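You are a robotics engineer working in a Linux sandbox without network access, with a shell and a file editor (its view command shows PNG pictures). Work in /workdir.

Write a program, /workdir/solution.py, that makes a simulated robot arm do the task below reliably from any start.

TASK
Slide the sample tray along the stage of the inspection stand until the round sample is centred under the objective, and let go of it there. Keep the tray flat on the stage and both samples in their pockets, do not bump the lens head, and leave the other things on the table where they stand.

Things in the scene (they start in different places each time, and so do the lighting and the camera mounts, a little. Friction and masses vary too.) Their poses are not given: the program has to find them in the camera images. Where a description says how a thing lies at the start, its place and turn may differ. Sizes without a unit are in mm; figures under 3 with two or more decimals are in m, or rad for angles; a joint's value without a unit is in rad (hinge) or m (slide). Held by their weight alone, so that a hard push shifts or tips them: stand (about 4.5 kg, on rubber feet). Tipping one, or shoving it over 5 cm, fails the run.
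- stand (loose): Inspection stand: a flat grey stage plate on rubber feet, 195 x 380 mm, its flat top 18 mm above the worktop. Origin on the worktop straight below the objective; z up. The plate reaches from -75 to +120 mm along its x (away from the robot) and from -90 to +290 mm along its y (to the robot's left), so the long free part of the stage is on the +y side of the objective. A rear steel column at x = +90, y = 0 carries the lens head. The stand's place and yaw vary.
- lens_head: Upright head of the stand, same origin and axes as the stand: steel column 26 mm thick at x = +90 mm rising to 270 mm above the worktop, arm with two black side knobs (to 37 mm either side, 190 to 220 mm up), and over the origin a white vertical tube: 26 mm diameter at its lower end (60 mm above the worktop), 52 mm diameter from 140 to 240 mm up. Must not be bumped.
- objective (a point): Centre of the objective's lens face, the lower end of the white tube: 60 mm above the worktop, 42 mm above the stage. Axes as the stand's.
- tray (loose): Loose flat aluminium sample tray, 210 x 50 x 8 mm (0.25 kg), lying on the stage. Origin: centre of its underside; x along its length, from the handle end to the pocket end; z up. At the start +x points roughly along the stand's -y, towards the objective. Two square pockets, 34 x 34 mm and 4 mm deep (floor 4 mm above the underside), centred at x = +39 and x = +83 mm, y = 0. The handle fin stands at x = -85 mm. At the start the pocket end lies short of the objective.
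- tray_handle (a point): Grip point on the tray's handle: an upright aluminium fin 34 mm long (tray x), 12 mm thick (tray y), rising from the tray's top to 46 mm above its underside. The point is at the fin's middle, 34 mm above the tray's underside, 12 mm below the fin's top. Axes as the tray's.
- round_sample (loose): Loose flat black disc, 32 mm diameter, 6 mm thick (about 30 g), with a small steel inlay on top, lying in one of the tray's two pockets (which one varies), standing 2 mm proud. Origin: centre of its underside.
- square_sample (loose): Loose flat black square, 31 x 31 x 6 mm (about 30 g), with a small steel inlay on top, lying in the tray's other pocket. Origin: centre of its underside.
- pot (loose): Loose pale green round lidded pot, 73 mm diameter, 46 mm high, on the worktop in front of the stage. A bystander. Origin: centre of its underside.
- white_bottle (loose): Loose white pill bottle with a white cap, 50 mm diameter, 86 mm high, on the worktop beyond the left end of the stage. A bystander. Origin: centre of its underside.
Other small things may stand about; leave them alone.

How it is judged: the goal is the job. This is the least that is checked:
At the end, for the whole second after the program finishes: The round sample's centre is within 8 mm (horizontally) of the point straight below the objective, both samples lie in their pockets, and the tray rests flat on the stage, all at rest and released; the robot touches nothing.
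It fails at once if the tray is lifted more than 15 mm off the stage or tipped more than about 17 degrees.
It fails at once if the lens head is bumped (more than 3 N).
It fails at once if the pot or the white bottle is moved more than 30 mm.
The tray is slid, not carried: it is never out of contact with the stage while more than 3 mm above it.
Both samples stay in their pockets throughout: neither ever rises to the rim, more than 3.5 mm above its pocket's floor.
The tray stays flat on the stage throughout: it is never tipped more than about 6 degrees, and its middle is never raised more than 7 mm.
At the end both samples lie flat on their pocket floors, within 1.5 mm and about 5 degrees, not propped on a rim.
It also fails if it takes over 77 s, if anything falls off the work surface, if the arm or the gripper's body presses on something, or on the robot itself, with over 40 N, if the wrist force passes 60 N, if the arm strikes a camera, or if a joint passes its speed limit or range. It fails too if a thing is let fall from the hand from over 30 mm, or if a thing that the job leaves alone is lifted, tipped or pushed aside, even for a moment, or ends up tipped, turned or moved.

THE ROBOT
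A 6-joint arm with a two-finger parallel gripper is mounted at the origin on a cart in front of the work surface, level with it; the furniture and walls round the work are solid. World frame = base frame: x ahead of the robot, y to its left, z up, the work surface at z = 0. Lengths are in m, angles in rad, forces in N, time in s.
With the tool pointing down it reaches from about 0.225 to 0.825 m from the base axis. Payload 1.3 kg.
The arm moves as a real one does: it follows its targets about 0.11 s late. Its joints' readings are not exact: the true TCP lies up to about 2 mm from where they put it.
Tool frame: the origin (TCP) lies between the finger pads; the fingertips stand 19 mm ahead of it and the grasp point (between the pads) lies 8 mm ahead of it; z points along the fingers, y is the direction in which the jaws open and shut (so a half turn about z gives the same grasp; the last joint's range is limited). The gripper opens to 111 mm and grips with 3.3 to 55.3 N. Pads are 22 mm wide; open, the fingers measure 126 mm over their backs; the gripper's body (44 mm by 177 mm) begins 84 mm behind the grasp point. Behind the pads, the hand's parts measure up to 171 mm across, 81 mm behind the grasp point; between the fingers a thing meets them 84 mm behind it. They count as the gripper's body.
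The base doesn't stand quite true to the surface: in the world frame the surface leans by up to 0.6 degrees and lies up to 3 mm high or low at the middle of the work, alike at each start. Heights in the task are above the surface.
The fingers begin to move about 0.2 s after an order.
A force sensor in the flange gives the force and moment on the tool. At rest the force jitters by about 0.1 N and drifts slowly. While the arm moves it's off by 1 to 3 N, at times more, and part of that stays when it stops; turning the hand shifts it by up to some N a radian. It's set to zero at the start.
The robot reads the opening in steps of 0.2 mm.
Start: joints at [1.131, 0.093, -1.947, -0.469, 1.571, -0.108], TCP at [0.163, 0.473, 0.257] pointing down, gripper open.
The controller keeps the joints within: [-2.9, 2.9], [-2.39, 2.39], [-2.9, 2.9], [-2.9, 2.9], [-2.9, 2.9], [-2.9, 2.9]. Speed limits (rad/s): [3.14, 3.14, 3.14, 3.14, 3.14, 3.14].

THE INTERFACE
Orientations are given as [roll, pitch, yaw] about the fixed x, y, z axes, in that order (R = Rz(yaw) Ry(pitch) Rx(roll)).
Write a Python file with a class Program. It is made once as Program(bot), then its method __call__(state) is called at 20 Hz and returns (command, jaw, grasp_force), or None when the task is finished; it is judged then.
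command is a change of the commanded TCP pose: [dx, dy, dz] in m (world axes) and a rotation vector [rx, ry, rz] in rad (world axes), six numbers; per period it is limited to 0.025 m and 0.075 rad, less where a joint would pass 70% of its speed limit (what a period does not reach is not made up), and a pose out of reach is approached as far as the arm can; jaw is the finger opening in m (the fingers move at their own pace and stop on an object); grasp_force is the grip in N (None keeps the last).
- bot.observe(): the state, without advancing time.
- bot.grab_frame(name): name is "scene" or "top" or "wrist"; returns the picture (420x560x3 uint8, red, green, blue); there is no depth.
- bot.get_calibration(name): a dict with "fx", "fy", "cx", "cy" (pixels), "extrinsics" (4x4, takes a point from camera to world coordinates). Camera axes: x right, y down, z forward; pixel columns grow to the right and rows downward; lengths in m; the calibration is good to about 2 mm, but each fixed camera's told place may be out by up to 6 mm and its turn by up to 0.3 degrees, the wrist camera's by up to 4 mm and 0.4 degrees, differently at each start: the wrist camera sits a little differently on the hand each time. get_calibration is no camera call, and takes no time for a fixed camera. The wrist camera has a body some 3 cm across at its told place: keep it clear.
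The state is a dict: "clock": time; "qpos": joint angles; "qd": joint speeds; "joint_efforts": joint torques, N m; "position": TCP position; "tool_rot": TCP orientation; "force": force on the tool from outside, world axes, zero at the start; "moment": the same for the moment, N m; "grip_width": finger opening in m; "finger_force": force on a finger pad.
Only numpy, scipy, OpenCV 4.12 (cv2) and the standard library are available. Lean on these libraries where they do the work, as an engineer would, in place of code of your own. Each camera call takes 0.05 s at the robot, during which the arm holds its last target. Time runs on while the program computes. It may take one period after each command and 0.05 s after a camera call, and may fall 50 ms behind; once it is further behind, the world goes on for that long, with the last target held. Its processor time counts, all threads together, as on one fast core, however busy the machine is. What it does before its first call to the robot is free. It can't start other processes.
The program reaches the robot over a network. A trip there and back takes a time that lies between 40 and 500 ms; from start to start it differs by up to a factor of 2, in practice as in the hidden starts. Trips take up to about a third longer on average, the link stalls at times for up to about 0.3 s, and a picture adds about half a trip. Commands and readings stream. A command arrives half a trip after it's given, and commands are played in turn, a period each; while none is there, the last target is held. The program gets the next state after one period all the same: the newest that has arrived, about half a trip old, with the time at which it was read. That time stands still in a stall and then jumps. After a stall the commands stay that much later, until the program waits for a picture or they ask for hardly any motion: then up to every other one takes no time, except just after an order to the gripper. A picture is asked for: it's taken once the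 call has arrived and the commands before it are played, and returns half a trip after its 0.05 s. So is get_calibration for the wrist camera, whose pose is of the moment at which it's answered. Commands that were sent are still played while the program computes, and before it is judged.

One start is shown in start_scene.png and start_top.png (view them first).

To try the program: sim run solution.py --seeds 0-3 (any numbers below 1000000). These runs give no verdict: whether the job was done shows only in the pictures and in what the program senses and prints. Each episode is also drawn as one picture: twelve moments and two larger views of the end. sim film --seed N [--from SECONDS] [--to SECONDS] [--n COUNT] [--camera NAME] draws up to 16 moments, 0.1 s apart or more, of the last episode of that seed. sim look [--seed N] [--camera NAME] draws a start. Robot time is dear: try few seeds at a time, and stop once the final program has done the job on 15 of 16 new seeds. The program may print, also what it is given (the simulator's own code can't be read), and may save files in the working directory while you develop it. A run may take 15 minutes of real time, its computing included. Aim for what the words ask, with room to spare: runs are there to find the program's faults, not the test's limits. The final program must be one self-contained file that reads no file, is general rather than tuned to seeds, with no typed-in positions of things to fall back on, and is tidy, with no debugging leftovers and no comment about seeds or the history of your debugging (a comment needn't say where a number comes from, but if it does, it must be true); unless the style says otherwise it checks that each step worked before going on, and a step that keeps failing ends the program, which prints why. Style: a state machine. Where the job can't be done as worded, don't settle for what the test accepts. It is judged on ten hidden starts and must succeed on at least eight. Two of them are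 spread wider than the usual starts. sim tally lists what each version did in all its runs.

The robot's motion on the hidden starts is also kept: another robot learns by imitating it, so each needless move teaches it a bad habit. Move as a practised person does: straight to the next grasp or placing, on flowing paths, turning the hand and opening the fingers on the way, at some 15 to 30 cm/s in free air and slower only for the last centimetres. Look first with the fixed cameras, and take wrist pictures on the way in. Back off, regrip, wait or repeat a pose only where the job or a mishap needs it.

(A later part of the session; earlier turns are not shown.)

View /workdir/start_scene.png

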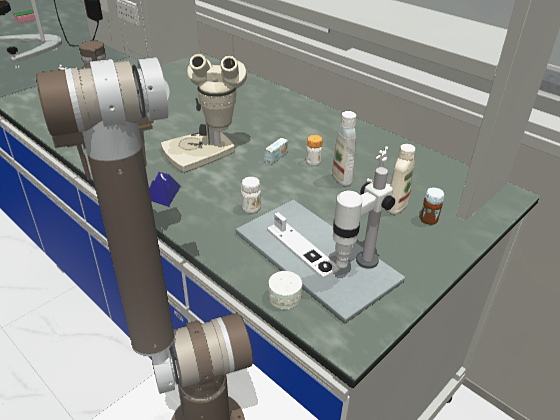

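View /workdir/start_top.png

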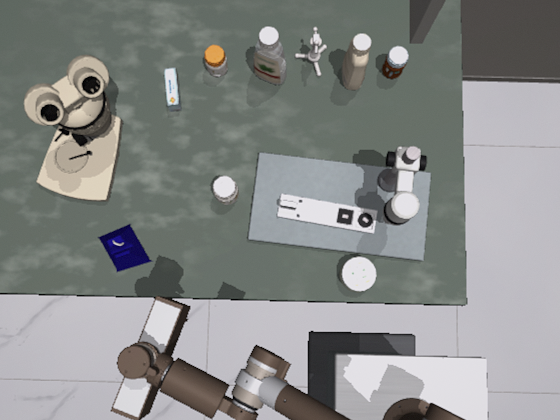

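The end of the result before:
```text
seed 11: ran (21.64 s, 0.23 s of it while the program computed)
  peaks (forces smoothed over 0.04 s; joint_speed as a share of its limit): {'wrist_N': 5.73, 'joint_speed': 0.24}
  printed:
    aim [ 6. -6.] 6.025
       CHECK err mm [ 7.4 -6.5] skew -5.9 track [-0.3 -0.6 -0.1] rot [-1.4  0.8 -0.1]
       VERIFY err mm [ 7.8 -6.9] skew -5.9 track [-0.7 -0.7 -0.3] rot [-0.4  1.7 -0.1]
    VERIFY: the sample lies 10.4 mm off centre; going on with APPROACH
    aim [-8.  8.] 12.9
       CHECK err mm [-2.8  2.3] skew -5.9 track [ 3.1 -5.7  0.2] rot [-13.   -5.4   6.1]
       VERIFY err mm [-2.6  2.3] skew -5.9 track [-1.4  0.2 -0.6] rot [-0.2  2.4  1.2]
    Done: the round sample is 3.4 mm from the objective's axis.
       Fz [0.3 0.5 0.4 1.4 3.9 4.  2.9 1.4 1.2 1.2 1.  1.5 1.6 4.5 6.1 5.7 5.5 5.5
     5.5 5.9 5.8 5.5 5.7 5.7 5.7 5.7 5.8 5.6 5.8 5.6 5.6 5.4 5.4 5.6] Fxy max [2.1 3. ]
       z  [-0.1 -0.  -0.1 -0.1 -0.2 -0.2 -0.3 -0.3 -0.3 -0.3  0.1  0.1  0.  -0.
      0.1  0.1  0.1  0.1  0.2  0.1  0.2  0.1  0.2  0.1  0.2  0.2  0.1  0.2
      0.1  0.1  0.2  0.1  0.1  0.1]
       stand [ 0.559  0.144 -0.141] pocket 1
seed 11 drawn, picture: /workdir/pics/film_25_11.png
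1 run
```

```bash
cd /workdir; cp dbg.py fa.py; cat >> fa.py <<'E'
_Q=Program
class Program(_Q):
    once=True
    def slide(s):
        if s.once: s.once=False; s.tray[:2]+=[-0.004,0.005]
        return (yield from _Q.slide(s))
E
sim run fa.py --seeds 12; cat solution.py; awk 'length>110' solution.py
```

```text
seed 12: ran (16.51 s, 0.2 s of it while the program computed)
  peaks (forces smoothed over 0.04 s; joint_speed as a share of its limit): {'wrist_N': 4.95, 'joint_speed': 0.23}
  printed:
       CHECK err mm [ 3.  -5.2] skew -5.5 track [-0.4 -0.7 -0. ] rot [-1.1  1.1 -0.3]
    CHECK: the sample is 6.1 mm off centre; nudging it
       CHECK err mm [1.6 0.9] skew -5.5 track [0.  0.1 1.5] rot [ 0.8 -1.4 -1.1]
       VERIFY err mm [1.5 0.9] skew -5.5 track [-0.9 -0.  -0.6] rot [-0.8  1.9  0.7]
    Done: the round sample is 1.7 mm from the objective's axis.
       Fz [ 0.4  0.2  0.1  0.3  1.2  3.7  1.5  1.4  1.1 -1.8 -3.1 -3.9 -3.7 -3.6
     -3.4 -3.5 -3.7 -3.2 -3.5] Fxy max [1.1 2.7]
       z  [ 0.   0.   0.   0.   0.  -0.1 -0.2 -0.2 -0.2 -0.1 -0.   0.5  0.9  1.
      1.1  1.5  1.5  1.3  1.3]
       stand [ 0.519  0.092 -0.1  ] pocket 1
seed 12 drawn, picture: /workdir/pics/film_26_12.png
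1 run
"""Slide the sample tray along the stage until the round sample is under the objective.

The top camera finds the stage, the tray and the round sample. One wrist picture on the way
in places the handle relative to the fingers. The hand then grips the handle, slides the tray
in one stroke, checks the centring with a fixed camera, lets go and rises.

Planar poses are arrays [x, y, yaw]; units are m, rad, N and s.
"""
from dataclasses import dataclass
from enum import Enum, auto

import cv2
import numpy as np
from scipy.interpolate import BPoly
from scipy.ndimage import gaussian_filter1d, map_coordinates
from scipy.optimize import least_squares
from scipy.spatial.transform import Rotation, Slerp

# The things, in their own frames; heights are above the worktop.
STAGE_BOX = (-0.075, 0.120, -0.090, 0.290)
STAGE_Z = 0.018
STAGE_BEVEL = 0.0013
TRAY_BOX = (-0.105, 0.105, -0.025, 0.025)
TRAY_Z = STAGE_Z + 0.008
POCKETS = np.array([[0.039, 0.0], [0.083, 0.0]])
DISC_RADIUS = 0.016
SQUARE_SIDE = 0.031
SAMPLE_Z = TRAY_Z + 0.001  # halfway up the part that stands proud
HANDLE = np.array([-0.085, 0.0])
HANDLE_Z = STAGE_Z + 0.034
HANDLE_THICKNESS = 0.012

# The robot.
PERIOD = 0.05
START_POSITION = (0.163, 0.473, 0.257)
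START_YAW = 1.239
FINGERTIP_AHEAD = 0.019
GRASP_POINT_AHEAD = 0.008
SEARCH_CENTRE, SEARCH_REACH = (0.5, 0.15), 0.38  # the part of the worktop that is searched

# The motion.
GRASP_Z = HANDLE_Z + GRASP_POINT_AHEAD - 0.002
HOVER_Z = 0.17
CLEAR_Z = 0.12
APPROACH_JAW = 0.056
CLEAR_JAW = 0.038
GRIP_FORCE = 10.0  # light, so that the tray can pivot in the pads and stay flat
# Joint friction makes the hand sag as a stroke sets off, which would press the tray down. So the
# stroke's height, relative to the height of the grip, starts high and fades to a light touch.
STROKE_RELIEF = (0.0018, 0.0, -0.0002)
# A short correction is over before the joints break loose, so it keeps its relief until it arrives.
NUDGE_LENGTH, NUDGE_RELIEF, NUDGE_ARRIVED = 0.025, (0.0012, 0.0012, 0.0008), 0.002
FREE_SPEED, NEAR_SPEED, SLIDE_SPEED = 0.28, 0.20, 0.11
RAMP_TIME = 0.45
MAX_SKEW = np.radians(10)  # of the tray to the stage's length, at the end of the slide

# The checks.
FORCE_LIMIT = 20.0
MIN_SUPPORT = 0.3
ARRIVED = 0.012
WIDTH_TOLERANCE = 0.004
CENTRED, ACCEPTED = 0.004, 0.005  # with the tray in hand, and after letting go
WAIT_LIMIT = 3.0
MAX_NUDGES = 2  # per grip
MAX_TRIES = 3  # per step


# ---------------------------------------------------------------- geometry

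def rot2(angle):
    return np.array([[np.cos(angle), -np.sin(angle)], [np.sin(angle), np.cos(angle)]])


def to_world(pose, points):
    return np.asarray(points) @ rot2(pose[2]).T + pose[:2]


def to_local(pose, points):
    return (np.asarray(points) - pose[:2]) @ rot2(pose[2])


def compose(frame, pose):
    """World pose of a pose given in frame."""
    return np.r_[to_world(frame, pose[:2]), frame[2] + pose[2]]


def pose_placing(point, place, yaw):
    """The pose with this yaw that puts a point of the body at a place in the world."""
    return np.r_[place - rot2(yaw) @ point, yaw]


def pointing_down(yaw):
    return Rotation.from_euler("xyz", [np.pi, 0.0, yaw])


def tool_rotation(state):
    return Rotation.from_euler("xyz", state["tool_rot"])


def tool_transform(state):
    transform = np.eye(4)
    transform[:3, :3] = tool_rotation(state).as_matrix()
    transform[:3, 3] = state["position"]
    return transform


# ---------------------------------------------------------------- edge models

RED, BLUE = 0, 2
EDGE_STEP = 0.002
EDGE_TOLERANCE = 0.0025


@dataclass
class Outline:
    """Edge points of a thing, as rows [x, y, z, nx, ny] with n pointing from bright to dark."""
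    rows: np.ndarray
    channel: int

    @property
    def points(self):
        return self.rows[:, :2]

    @property
    def heights(self):
        return self.rows[:, 2]

    @property
    def normals(self):
        return self.rows[:, 3:]


def segment(start, end, z, normal):
    count = round(np.linalg.norm(np.subtract(end, start)) / EDGE_STEP)
    points = np.linspace(start, end, count + 2)[1:-1]
    return np.c_[points, np.tile([z, *normal], (count, 1))]


def rectangle(box, z):
    x0, x1, y0, y1 = box
    return np.vstack([segment((x0, y0), (x0, y1), z, (-1, 0)), segment((x1, y0), (x1, y1), z, (1, 0)),
                      segment((x0, y0), (x1, y0), z, (0, -1)), segment((x0, y1), (x1, y1), z, (0, 1))])


def dark_disc(centre):
    angles = np.arange(0, 2 * np.pi, EDGE_STEP / DISC_RADIUS)
    radial = np.c_[np.cos(angles), np.sin(angles)]
    return np.c_[centre + DISC_RADIUS * radial, np.full(len(angles), SAMPLE_Z), -radial]


def dark_square(centre):
    box = np.repeat(centre, 2) + SQUARE_SIDE / 2 * np.array([-1, 1, -1, 1])
    return rectangle(box, SAMPLE_Z) * [1, 1, 1, -1, -1]


def stage_outline():
    top_face = np.add(STAGE_BOX, STAGE_BEVEL * np.array([1, -1, 1, -1]))
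    return Outline(rectangle(top_face, STAGE_Z), BLUE)


def tray_outline():
    """The tray's rim and its samples; both count as discs, as they are not yet told apart."""
    return Outline(np.vstack([rectangle(TRAY_BOX, TRAY_Z), *map(dark_disc, POCKETS)]), RED)


def samples_outline(round_pocket):
    return Outline(np.vstack([dark_disc(POCKETS[round_pocket]), dark_square(POCKETS[1 - round_pocket])]), RED)


def handle_end_outline(round_pocket):
    """The rim and the sample that the hand does not hide from the wrist camera."""
    rows = np.vstack([rectangle(TRAY_BOX, TRAY_Z), samples_outline(round_pocket).rows])
    return Outline(rows[rows[:, 0] < POCKETS[:, 0].mean()], RED)


def fingertip_outline(state):
    """The inner edges of the two dark fingertips, about the TCP, with the tool pointing down."""
    z = state["position"][2] - FINGERTIP_AHEAD
    half = state["grip_width"] / 2
    return Outline(np.vstack([segment((-0.008, side * half), (0.008, side * half), z, (0, side))
                              for side in (-1, 1)]), BLUE)


# ---------------------------------------------------------------- vision

class View:
    """One calibrated picture. It works on log brightness, so edges look alike in shadow."""

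    def __init__(self, image, calibration, extrinsics=None):
        if extrinsics is None:
            extrinsics = calibration["extrinsics"]
        intrinsics = np.array([[calibration["fx"], 0, calibration["cx"]],
                               [0, calibration["fy"], calibration["cy"]], [0, 0, 1]])
        self.projection = intrinsics @ np.linalg.inv(extrinsics)[:3]
        self.channels = cv2.split(np.log(image.astype(np.float32) + 20))

    def sample(self, channel, xy, z):
        """Log brightness at world points; NaN outside the picture."""
        p = self.projection
        uvw = xy @ p[:, :2].T + np.asarray(z)[..., None] * p[:, 2] + p[:, 3]
        pixels = [uvw[..., 1] / uvw[..., 2], uvw[..., 0] / uvw[..., 2]]
        return map_coordinates(self.channels[channel], pixels, order=1, cval=np.nan)

    def plan(self, channel, corner, z, size, cell):
        """The plane at height z seen from above, as a grid that starts at the pose `corner`."""
        grid = np.eye(3)
        grid[:2] = np.c_[rot2(corner[2]) * cell, corner[:2]]
        p = self.projection
        homography = np.c_[p[:, :2], p[:, 2] * z + p[:, 3]] @ grid
        return cv2.warpPerspective(self.channels[channel], homography, size.tolist(),
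                                   flags=cv2.INTER_LINEAR | cv2.WARP_INVERSE_MAP,
                                   borderMode=cv2.BORDER_REPLICATE)

    def search(self, outline, guess, reach, turns, cell):
        """The pose within reach of guess at which most of the outline lies on edges."""
        index = np.round(outline.points / cell).astype(int)
        low, size, margin = index.min(axis=0), np.ptp(index, axis=0) + 1, round(reach / cell)
        kernel = np.zeros((size[1], size[0], 2), np.float32)
        np.add.at(kernel, tuple((index - low).T[::-1]), -outline.normals)
        middle = outline.points.mean(axis=0)
        candidates = []
        for turn in turns:
            frame = compose(guess, np.r_[middle - rot2(turn) @ middle, turn])
            corner = compose(frame, np.r_[(low - margin) * cell, 0.0])
            plan = self.plan(outline.channel, corner, outline.heights[0], size + 2 * margin, cell)
            slope_x, slope_y = cv2.Sobel(plan, -1, 1, 0), cv2.Sobel(plan, -1, 0, 1)
            strength = np.sqrt(slope_x ** 2 + slope_y ** 2 + 0.4 ** 2)  # strong edges count alike
            slope = cv2.merge([slope_x / strength, slope_y / strength])
            _, score, _, place = cv2.minMaxLoc(cv2.matchTemplate(slope, kernel, cv2.TM_CCORR))
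            candidates.append((score, compose(frame, np.r_[np.subtract(place, margin) * cell, 0.0])))
        return max(candidates, key=lambda candidate: candidate[0])[1]

    def edges(self, outline, pose, reach):
        """World place of the sharpest darkening along each normal, and which of them are real."""
        offsets, step = np.linspace(-reach, reach, 33, retstep=True)
        lines = outline.points[:, None] + outline.normals[:, None] * offsets[:, None]
        profiles = self.sample(outline.channel, to_world(pose, lines), outline.heights[:, None])
        profiles = np.exp(np.nan_to_num(profiles - profiles.mean(axis=1, keepdims=True)))
        blur = 0.0008 / step
        drop = -blur * gaussian_filter1d(profiles, blur, axis=1, order=1, mode="nearest")
        peak = drop.argmax(axis=1)
        inner = np.clip(peak, 1, len(offsets) - 2)
        before, at, after = (drop[np.arange(len(peak)), inner + k] for k in (-1, 0, 1))
        found = (peak == inner) & (at > 0.015)
        offset = offsets[inner] + step / 2 * (before - after) / np.minimum(before - 2 * at + after, -1e-9)
        return to_world(pose, outline.points + outline.normals * offset[:, None]), found

    def fit(self, outline, guess, reaches=(0.005, 0.004)):
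        """Refine a pose on the edges near it. Returns it and which outline points agree with it."""
        values = np.r_[guess, 0.0]  # the last one lets the outline grow or shrink a little
        for reach in reaches:
            edges, found = self.edges(outline, values[:3], reach)

            def misfit(v):
                return np.sum((to_local(v, edges) - outline.points) * outline.normals, axis=1) - v[3]

            def residuals(v):
                return np.r_[misfit(v)[found], 0.05 * (v[:2] - guess[:2]), 0.01 * (v[2] - guess[2]), v[3]]

            values = least_squares(residuals, values, loss="soft_l1", f_scale=0.0005,
                                   x_scale=[1e-3, 1e-3, 1e-2, 1e-3]).x
        return values[:3], found & (np.abs(misfit(values)) < EDGE_TOLERANCE)

    def locate(self, name, outline, guess, reach, turns, cell=0.002):
        """Search, then fit; enough edges must agree to fix the thing along both of its axes."""
        pose, agree = self.fit(outline, self.search(outline, guess, reach, turns, cell))
        weights = outline.normals ** 2
        support = np.min(weights[agree].sum(axis=0) / weights.sum(axis=0))
        if support < MIN_SUPPORT:
            raise NotSeen(f"the {name} is not clear in the picture (edge support {support:.2f})")
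        return pose


class NotSeen(Exception):
    """A picture does not show what was looked for."""


def turns_up_to(limit, step):
    return np.radians(np.arange(-limit, limit + step / 2, step))


def find_round_pocket(view, tray):
    """The pocket whose corners are bare: the square sample fills its own."""
    corners = 0.0135 * np.array([[1, 1], [1, -1], [-1, 1], [-1, -1]])
    sides = 0.012 * np.array([[1, 0], [-1, 0], [0, 1], [0, -1]])
    bare = [np.mean(view.sample(RED, to_world(tray, centre + corners), SAMPLE_Z)
                    - view.sample(RED, to_world(tray, centre + sides), SAMPLE_Z)) for centre in POCKETS]
    if not abs(bare[0] - bare[1]) > 0.2:
        raise NotSeen("the round sample cannot be told from the square one")
    return int(np.argmax(bare))


def find_stand_and_tray(view):
    """Both poses, from the top camera, with no earlier knowledge of them."""
    tray = view.locate("tray", tray_outline(), np.r_[SEARCH_CENTRE, -np.pi / 2], SEARCH_REACH,
                       turns_up_to(51, 3), cell=0.003)
    ahead_of_tray = compose(tray, np.array([TRAY_BOX[1], 0.0, np.pi / 2]))
    stand = view.locate("stage", stage_outline(), ahead_of_tray, 0.15, turns_up_to(25, 1), cell=0.003)
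    return stand, tray


def find_round_sample(view, tray, round_pocket):
    """The round sample's centre, given roughly where the tray lies."""
    tray = view.search(samples_outline(round_pocket), tray, 0.05, turns_up_to(6, 3), cell=0.0015)
    guess = compose(tray, np.r_[POCKETS[round_pocket], 0.0])
    return view.locate("round sample", Outline(dark_disc(np.zeros(2)), RED), guess, 0.004, [0.0], cell=0.001)[:2]


def find_tray_from_wrist(view, state, tray, round_pocket):
    """The tray's pose, less the sideways camera error that the fingertips in the picture reveal."""
    seen = view.locate("tray", handle_end_outline(round_pocket), tray, 0.025, turns_up_to(6, 1.5), cell=0.0015)
    hand = np.r_[state["position"][:2], state["tool_rot"][2]]
    seen_hand, agree = view.fit(fingertip_outline(state), hand, reaches=(0.008, 0.004))
    sideways = to_local(hand, seen_hand[:2])[1] if agree.mean() > 0.6 else 0.0
    return seen - np.r_[rot2(hand[2]) @ [0.0, sideways], 0.0]


# ---------------------------------------------------------------- the state machine

class Step(Enum):
    SURVEY = auto()
    APPROACH = auto()
    SIGHT = auto()
    DESCEND = auto()
    GRIP = auto()
    SLIDE = auto()
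    CHECK = auto()
    RELEASE = auto()
    RISE = auto()
    VERIFY = auto()
    DONE = auto()


class Abort(Exception):
    """The job cannot be finished."""


def holds_handle(state):
    return state["finger_force"] > GRIP_FORCE / 2 and abs(state["grip_width"] - HANDLE_THICKNESS) < WIDTH_TOLERANCE


class Program:
    """Each step is a method that yields its commands, if any, and returns the next step."""

    def __init__(self, bot):
        self.bot = bot
        self.state = None
        # The commanded pose. The readings at the start lie some mm from it.
        self.position = np.array(START_POSITION)
        self.rotation = pointing_down(START_YAW)
        self.jaw = APPROACH_JAW
        self.stand = self.tray = self.round_pocket = None
        self.aim_in_scene = None  # where the scene camera will see the sample once it is centred
        self.wrist_calibration = self.hand_eye = None
        self.grip_z = None
        self.nudges = 0
        self.failures = dict.fromkeys(Step, 0)
        self.step = Step.SURVEY
        self.commands = self.run()

    def __call__(self, state):
        self.state = state
        return next(self.commands, None)

    def run(self):
        looks = {Step.SURVEY: self.survey, Step.SIGHT: self.sight, Step.CHECK: self.check,
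                 Step.VERIFY: self.verify}
        moves = {Step.APPROACH: self.approach, Step.DESCEND: self.descend, Step.GRIP: self.grip,
                 Step.SLIDE: self.slide, Step.RELEASE: self.release, Step.RISE: self.rise}
        try:
            while self.step is not Step.DONE:
                if self.step in looks:
                    self.step = looks[self.step]()
                else:
                    self.step = yield from moves[self.step]()
        except Abort as reason:
            print(f"Gave up in {self.step.name}: {reason}")
            if self.jaw == 0.0:
                yield from self.release()

    def failed(self, reason, recovery):
        """Count a failure of the current step and name the step that recovers from it."""
        self.failures[self.step] += 1
        if self.failures[self.step] >= MAX_TRIES:
            raise Abort(reason)
        print(f"{self.step.name}: {reason}; going on with {recovery.name}")
        return recovery

    # -------- steps

    def survey(self):
        top, scene = self.look("top"), self.look("scene")
        try:
            self.stand, self.tray = find_stand_and_tray(top)
            self.round_pocket = find_round_pocket(top, self.tray)
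            self.aim_in_scene = find_round_sample(scene, self.tray, self.round_pocket) - self.off_centre()
        except NotSeen as reason:
            return self.failed(reason, Step.SURVEY)
        self.wrist_calibration = self.bot.get_calibration("wrist")
        self.hand_eye = np.linalg.inv(tool_transform(self.bot.observe())) @ self.wrist_calibration["extrinsics"]
        return Step.APPROACH

    def approach(self):
        hover, rotation = self.over_handle(HOVER_Z)
        above = np.r_[hover[:2], max(self.position[2], HOVER_Z)]
        self.jaw = APPROACH_JAW
        if not (yield from self.move([above, hover], rotation, FREE_SPEED)):
            raise Abort("the hand met something on its way to the tray")
        yield from self.hold(0.1)
        return Step.SIGHT

    def sight(self):
        image = self.bot.grab_frame("wrist")
        state = self.bot.observe()
        if np.linalg.norm(state["position"] - self.position) > ARRIVED:
            return self.failed("the hand is not where it was sent", Step.SIGHT)
        view = View(image, self.wrist_calibration, tool_transform(state) @ self.hand_eye)
        try:
            tray = find_tray_from_wrist(view, state, self.tray, self.round_pocket)
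        except NotSeen as reason:
            return self.failed(reason, Step.SIGHT)
        # The change is the fixed camera's error, so the stand moves with the sample.
        off_centre = self.off_centre()
        self.tray = tray
        self.stand[:2] += self.off_centre() - off_centre
        return Step.DESCEND

    def descend(self):
        grasp, rotation = self.over_handle(GRASP_Z)
        self.jaw = CLEAR_JAW
        above = np.r_[grasp[:2], (self.position[2] + GRASP_Z) / 2]
        if not (yield from self.move([above, grasp], rotation, NEAR_SPEED)):
            return self.failed("the fingers met something on the way down", Step.RISE)
        return Step.GRIP

    def grip(self):
        self.jaw = 0.0
        yield from self.wait_until(lambda s: holds_handle(s) or s["grip_width"] < WIDTH_TOLERANCE)
        if not holds_handle(self.state):
            width = self.state["grip_width"]
            return self.failed(f"the fingers closed to {width * 1e3:.1f} mm, not on the handle", Step.RELEASE)
        # The hand grips a little off its commanded pose, and takes the tray along as it returns to it.
        along = to_local(self.tray, self.state["position"][:2])[0] - HANDLE[0]
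        twist = (tool_rotation(self.state) * self.rotation.inv()).as_rotvec()[2]
        self.tray = pose_placing(HANDLE + [along, 0.0], self.position[:2], self.tray[2] - twist)
        self.grip_z, self.nudges = self.state["position"][2], 0
        return Step.SLIDE

    def slide(self):
        along_stage = self.stand[2] - np.pi / 2
        yaw = along_stage + np.clip(self.tray[2] - along_stage, -MAX_SKEW, MAX_SKEW)
        goal = pose_placing(POCKETS[self.round_pocket], self.stand[:2], yaw)
        stroke = to_world(goal, HANDLE) - to_world(self.tray, HANDLE)
        turn = Rotation.from_rotvec([0.0, 0.0, yaw - self.tray[2]])
        is_nudge = np.linalg.norm(stroke) < NUDGE_LENGTH
        start, *controls = np.c_[self.position[:2] + np.outer([0, 0.5, 1], stroke),
                                 np.add(self.grip_z, NUDGE_RELIEF if is_nudge else STROKE_RELIEF)]
        yield self.command(start, self.rotation)
        if not (yield from self.move(controls, turn * self.rotation, SLIDE_SPEED)):
            self.tray[:2] += (self.state["position"] - start)[:2]
            return self.failed("the tray met resistance", Step.RELEASE)
        if is_nudge:
            yield from self.wait_until(lambda s: np.linalg.norm(s["position"] - self.position) < NUDGE_ARRIVED)
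            yield from self.move([np.r_[self.position[:2], self.grip_z]], self.rotation, SLIDE_SPEED)
        self.tray = goal
        yield from self.hold(0.1)
        return Step.CHECK

    def check(self):
        try:
            error = self.measure_error()
        except NotSeen as reason:
            return self.failed(reason, Step.RELEASE)
        if error > CENTRED and self.nudges < MAX_NUDGES:
            self.nudges += 1
            print(f"CHECK: the sample is {error * 1e3:.1f} mm off centre; nudging it")
            return Step.SLIDE
        return Step.RELEASE

    def release(self):
        self.jaw = CLEAR_JAW
        if not (yield from self.wait_until(lambda s: s["grip_width"] > HANDLE_THICKNESS + WIDTH_TOLERANCE)):
            return self.failed("the fingers did not open", Step.RELEASE)
        return Step.RISE

    def rise(self):
        if not (yield from self.move([np.r_[self.position[:2], CLEAR_Z]], self.rotation, NEAR_SPEED)):
            raise Abort("the hand caught on something as it rose")
        return Step.VERIFY

    def verify(self):
        try:
            error = self.measure_error()
        except NotSeen as reason:
            return self.failed(reason, Step.VERIFY)
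        if error > ACCEPTED:
            return self.failed(f"the sample lies {error * 1e3:.1f} mm off centre", Step.APPROACH)
        print(f"Done: the round sample is {error * 1e3:.1f} mm from the objective's axis.")
        return Step.DONE

    # -------- sensing

    def look(self, camera):
        return View(self.bot.grab_frame(camera), self.bot.get_calibration(camera))

    def off_centre(self):
        """From the objective's axis to where the round sample is believed to be."""
        return to_world(self.tray, POCKETS[self.round_pocket]) - self.stand[:2]

    def measure_error(self):
        """Correct the tray's place with the scene camera; return how far the sample is off centre."""
        expected = self.tray + np.r_[self.aim_in_scene - self.stand[:2], 0.0]
        error = find_round_sample(self.look("scene"), expected, self.round_pocket) - self.aim_in_scene
        self.tray[:2] += error - self.off_centre()
        return np.linalg.norm(error)

    # -------- motion

    def over_handle(self, z):
        """Tool pose over the handle, with the wrist camera on the side away from the lens head."""
        return np.r_[to_world(self.tray, HANDLE), z], pointing_down(self.tray[2] + np.pi)

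    def command(self, position, rotation):
        change = np.r_[position - self.position, (rotation * self.rotation.inv()).as_rotvec()]
        self.position, self.rotation = position, rotation
        return change, self.jaw, GRIP_FORCE

    def move(self, controls, rotation, speed):
        """Follow a Bezier curve with smooth ramps. Returns False if a force stops the move."""
        curve = BPoly(np.array([self.position, *controls])[:, None], [0, 1])(np.linspace(0, 1, 100))
        distance = np.r_[0, np.cumsum(np.linalg.norm(np.diff(curve, axis=0), axis=1))]
        periods = round((distance[-1] / speed + RAMP_TIME) / PERIOD)
        time = (np.arange(periods) + 0.5) * PERIOD
        pace = np.sin(np.pi / 2 * np.minimum(np.minimum(time, time[::-1]) / RAMP_TIME, 1)) ** 2
        turning = Slerp([0, 1], Rotation.concatenate([self.rotation, rotation]))
        resting_force = self.state["force"]
        for share in np.minimum(np.cumsum(pace) / pace.sum(), 1):
            if np.linalg.norm(self.state["force"] - resting_force) > FORCE_LIMIT:
                return False
            position = np.array([np.interp(share * distance[-1], distance, axis) for axis in curve.T])
            yield self.command(position, turning(share))
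        return True

    def hold(self, duration):
        for _ in range(round(duration / PERIOD)):
            yield self.command(self.position, self.rotation)

    def wait_until(self, condition):
        """Hold still until the state meets the condition. Returns False if it never does."""
        for _ in range(round(WAIT_LIMIT / PERIOD)):
            if condition(self.state):
                return True
            yield self.command(self.position, self.rotation)
        return False
    return view.locate("round sample", Outline(dark_disc(np.zeros(2)), RED), guess, 0.004, [0.0], cell=0.001)[:2]
    seen = view.locate("tray", handle_end_outline(round_pocket), tray, 0.025, turns_up_to(6, 1.5), cell=0.0015)
    return state["finger_force"] > GRIP_FORCE / 2 and abs(state["grip_width"] - HANDLE_THICKNESS) < WIDTH_TOLERANCE
        self.hand_eye = np.linalg.inv(tool_transform(self.bot.observe())) @ self.wrist_calibration["extrinsics"]
            yield from self.wait_until(lambda s: np.linalg.norm(s["position"] - self.position) < NUDGE_ARRIVED)
```

```bash
cd /workdir; python3 - <<'E'
s=open('solution.py').read()
def sub(a,b,new):
    global s
    i=s.index(a); j=s.index(b,i); s=s[:i]+new+s[j:]
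def rep(a,b):
    global s
    assert s.count(a)==1,a
    s=s.replace(a,b)
sub("# Joint friction makes","FREE_SPEED","""# Joint friction makes the hand sag as it sets off from a grip, which would press the tray down. So
# that stroke's height, relative to the height of the grip, starts high and fades to a light touch.
STROKE_RELIEF = (0.0018, 0.0, -0.0004)
SHORT_STROKE = 0.025  # a shorter one is over before the joints break loose, so it is waited for
""")
rep("ARRIVED = 0.012\n","HOVER_TOLERANCE, STROKE_TOLERANCE = 0.012, 0.002\n")
rep("> ARRIVED:","> HOVER_TOLERANCE:")
sub("        is_nudge =","        self.tray = goal","""        relief = STROKE_RELIEF if self.nudges == 0 else STROKE_RELIEF[-1:] * 3
        start, *controls = np.c_[self.position[:2] + np.outer([0, 0.5, 1], stroke),
                                 np.add(self.grip_z, relief)]
        yield self.command(start, self.rotation)
        if not (yield from self.move(controls, turn * self.rotation, SLIDE_SPEED)):
            self.tray[:2] += (self.state["position"] - start)[:2]
            return self.failed("the tray met resistance", Step.RELEASE)
        if np.linalg.norm(stroke) < SHORT_STROKE:
            yield from self.wait_until(lambda state: self.lag(state) < STROKE_TOLERANCE, limit=1.2)
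""")
rep('np.linalg.norm(state["position"] - self.position) > HOVER','self.lag(state) > HOVER')
rep("    def off_centre(self):",'''    def lag(self, state):
        """How far the hand is from its commanded place."""
        return np.linalg.norm(state["position"] - self.position)

    def off_centre(self):''')
rep("def wait_until(self, condition):","def wait_until(self, condition, limit=WAIT_LIMIT):")
rep("round(WAIT_LIMIT / PERIOD)","round(limit / PERIOD)")
rep("""    return view.locate("round sample", Outline(dark_disc(np.zeros(2)), RED), guess, 0.004, [0.0], cell=0.001)[:2]""",
"""    disc = Outline(dark_disc(np.zeros(2)), RED)
    return view.locate("round sample", disc, guess, 0.004, [0.0], cell=0.001)[:2]""")
rep("""    seen = view.locate("tray", handle_end_outline(round_pocket), tray, 0.025, turns_up_to(6, 1.5), cell=0.0015)""",
"""    outline = handle_end_outline(round_pocket)
    seen = view.locate("tray", outline, tray, 0.025, turns_up_to(6, 1.5), cell=0.0015)""")
rep("""    return state["finger_force"] > GRIP_FORCE / 2 and abs(state["grip_width"] - HANDLE_THICKNESS) < WIDTH_TOLERANCE""",
"""    return (state["finger_force"] > GRIP_FORCE / 2
            and abs(state["grip_width"] - HANDLE_THICKNESS) < WIDTH_TOLERANCE)""")
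rep("""        self.hand_eye = np.linalg.inv(tool_transform(self.bot.observe())) @ self.wrist_calibration["extrinsics"]""",
"""        hand = tool_transform(self.bot.observe())
        self.hand_eye = np.linalg.inv(hand) @ self.wrist_calibration["extrinsics"]""")
rep("STAGE_BEVEL = 0.0013\n","STAGE_BEVEL = 0.0013  # the bright top face ends this far inside the plate's edge\n")
rep("START_POSITION = (0.163, 0.473, 0.257)\n","START_POSITION = (0.163, 0.473, 0.257)  # the arm's stated start pose\n")
rep("MIN_SUPPORT = 0.3\n","MIN_SUPPORT = 0.3  # share of an outline that must lie on edges in the picture\n")
rep("checks the centring with a fixed camera","checks the centring with the scene camera")
open('solution.py','w').write(s)
E
python3 mkdbg.py
cp dbg.py fa.py; cat >> fa.py <<'E'
_Q=Program
class Program(_Q):
    once=True
    def slide(s):
        if s.once: s.once=False; s.tray[:2]+=[-0.004,0.005]
        return (yield from _Q.slide(s))
E
cp dbg.py fb.py; cat >> fb.py <<'E'
_Q=Program
class Program(_Q):
    once=True
    def slide(s):
        global MAX_NUDGES
        MAX_NUDGES=0 if s.once else 2
        if s.once: s.once=False; s.tray[:2]+=[-0.006,0.006]
        return (yield from _Q.slide(s))
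E
sim run fa.py --seeds 12; sim run fb.py --seeds 13; sim run dbg.py --seeds 14-15
```

```text
seed 12: ran (16.47 s, 0.2 s of it while the program computed)
  peaks (forces smoothed over 0.04 s; joint_speed as a share of its limit): {'wrist_N': 4.96, 'joint_speed': 0.23}
  printed:
       CHECK err mm [ 3.1 -5.2] skew -5.5 track [-0.3 -0.5  0.2] rot [-0.6  0.6 -0.3]
    CHECK: the sample is 6.0 mm off centre; nudging it
       CHECK err mm [ 1.1 -0.3] skew -5.5 track [-0.5 -0.   0.3] rot [0.1 0.5 0.4]
       VERIFY err mm [1.2 0.3] skew -5.5 track [-0.8 -0.1 -0.1] rot [ 0.6  1.6 -0.1]
    Done: the round sample is 1.3 mm from the objective's axis.
       Fz [0.4 0.2 0.1 0.3 1.2 3.7 2.1 2.1 2.  1.9 1.7 0.2 0.3 0.8 1.3 0.4 0.7 0.6
     0.7] Fxy max [1.2 2.7]
       z  [ 0.   0.   0.   0.   0.  -0.1 -0.2 -0.2 -0.2 -0.2 -0.2 -0.1 -0.1  0.
     -0.1 -0.1 -0.1 -0.1 -0.1]
       stand [ 0.519  0.092 -0.1  ] pocket 1
seed 12 drawn, picture: /workdir/pics/film_27_12.png
1 run
seed 13: ran (21.66 s, 0.23 s of it while the program computed)
  peaks (forces smoothed over 0.04 s; joint_speed as a share of its limit): {'wrist_N': 6.86, 'joint_speed': 0.2}
  printed:
       CHECK err mm [ 5.6 -7. ] skew -7.9 track [-0.4 -0.5  0.1] rot [-1.1  0.9 -0.1]
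       VERIFY err mm [ 5.7 -7.2] skew -7.9 track [-0.9 -0.5 -0.2] rot [-0.1  1.5  0.3]
    VERIFY: the sample lies 9.2 mm off centre; going on with APPROACH
       CHECK err mm [ 4.4 -7.1] skew -7.3 track [ 4.6 -7.2  0.4] rot [-11.3  -6.1  -4. ]
    CHECK: the sample is 8.4 mm off centre; nudging it
       CHECK err mm [ 0.2 -0.6] skew -7.3 track [ 4.6 -7.6  0.4] rot [-12.9  -6.2  -3.5]
       VERIFY err mm [ 0.3 -0.8] skew -7.3 track [-1.5  0.2 -0.4] rot [-0.4  2.1  1.4]
    Done: the round sample is 0.8 mm from the objective's axis.
       Fz [1.  0.7 0.8 2.6 3.8 2.5 1.9 2.  0.7 0.5 0.7 1.1 2.  3.1 5.6 6.3 6.1 6.1
     6.  6.  5.9 6.  5.9 6.5 6.1 6.  6.1 6.1 6.  6.1 5.9 5.8] Fxy max [1.7 2.1]
       z  [-0.1 -0.1 -0.1 -0.1 -0.2 -0.2 -0.3 -0.4 -0.4 -0.4  0.   0.  -0.  -0.1
     -0.1 -0.  -0.  -0.  -0.  -0.  -0.  -0.  -0.  -0.1 -0.  -0.  -0.  -0.
     -0.  -0.  -0.  -0. ]
       stand [ 0.471  0.114 -0.073] pocket 1
seed 13 drawn, picture: /workdir/pics/film_28_13.png
1 run
seed 14: ran (12.25 s, 0.22 s of it while the program computed)
  peaks (forces smoothed over 0.04 s; joint_speed as a share of its limit): {'wrist_N': 4.15, 'joint_speed': 0.32}
  printed:
       CHECK err mm [-1.8 -1.6] skew 2.9 track [-0.4 -0.5  0.2] rot [-0.7  0.8 -1.8]
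       VERIFY err mm [-1.1 -1.9] skew 2.9 track [-0.7 -0.7 -0. ] rot [-0.6  1.   0.2]
    Done: the round sample is 2.2 mm from the objective's axis.
       Fz [2.8 0.6 1.1 1.9 3.1 2.5 2.2 1.8 1.5 1.4] Fxy max [1.1 1.9]
       z  [ 0.   0.1  0.  -0.  -0.1 -0.1 -0.2 -0.2 -0.2 -0.2]
       stand [0.455 0.119 0.112] pocket 1
seed 15: ran (12.32 s, 0.28 s of it while the program computed)
  peaks (forces smoothed over 0.04 s; joint_speed as a share of its limit): {'wrist_N': 4.75, 'joint_speed': 0.23}
  printed:
       CHECK err mm [-0.4 -0.7] skew -2.5 track [-0.2 -0.5  0.2] rot [-0.3  0.5 -0.5]
       VERIFY err mm [-0.4 -0.7] skew -2.5 track [-0.6 -0.3 -0. ] rot [0.1 1.  0.7]
    Done: the round sample is 0.8 mm from the objective's axis.
       Fz [0.1 0.3 0.4 0.7 4.4 3.8 2.7 2.8 2.8] Fxy max [0.9 2. ]
       z  [ 0.   0.   0.   0.  -0.1 -0.1 -0.1 -0.1 -0.1]
       stand [ 0.547  0.034 -0.136] pocket 1
seed 14 drawn, picture: /workdir/pics/film_30_14.png
seed 15 drawn, picture: /workdir/pics/film_30_15.png
2 run
```

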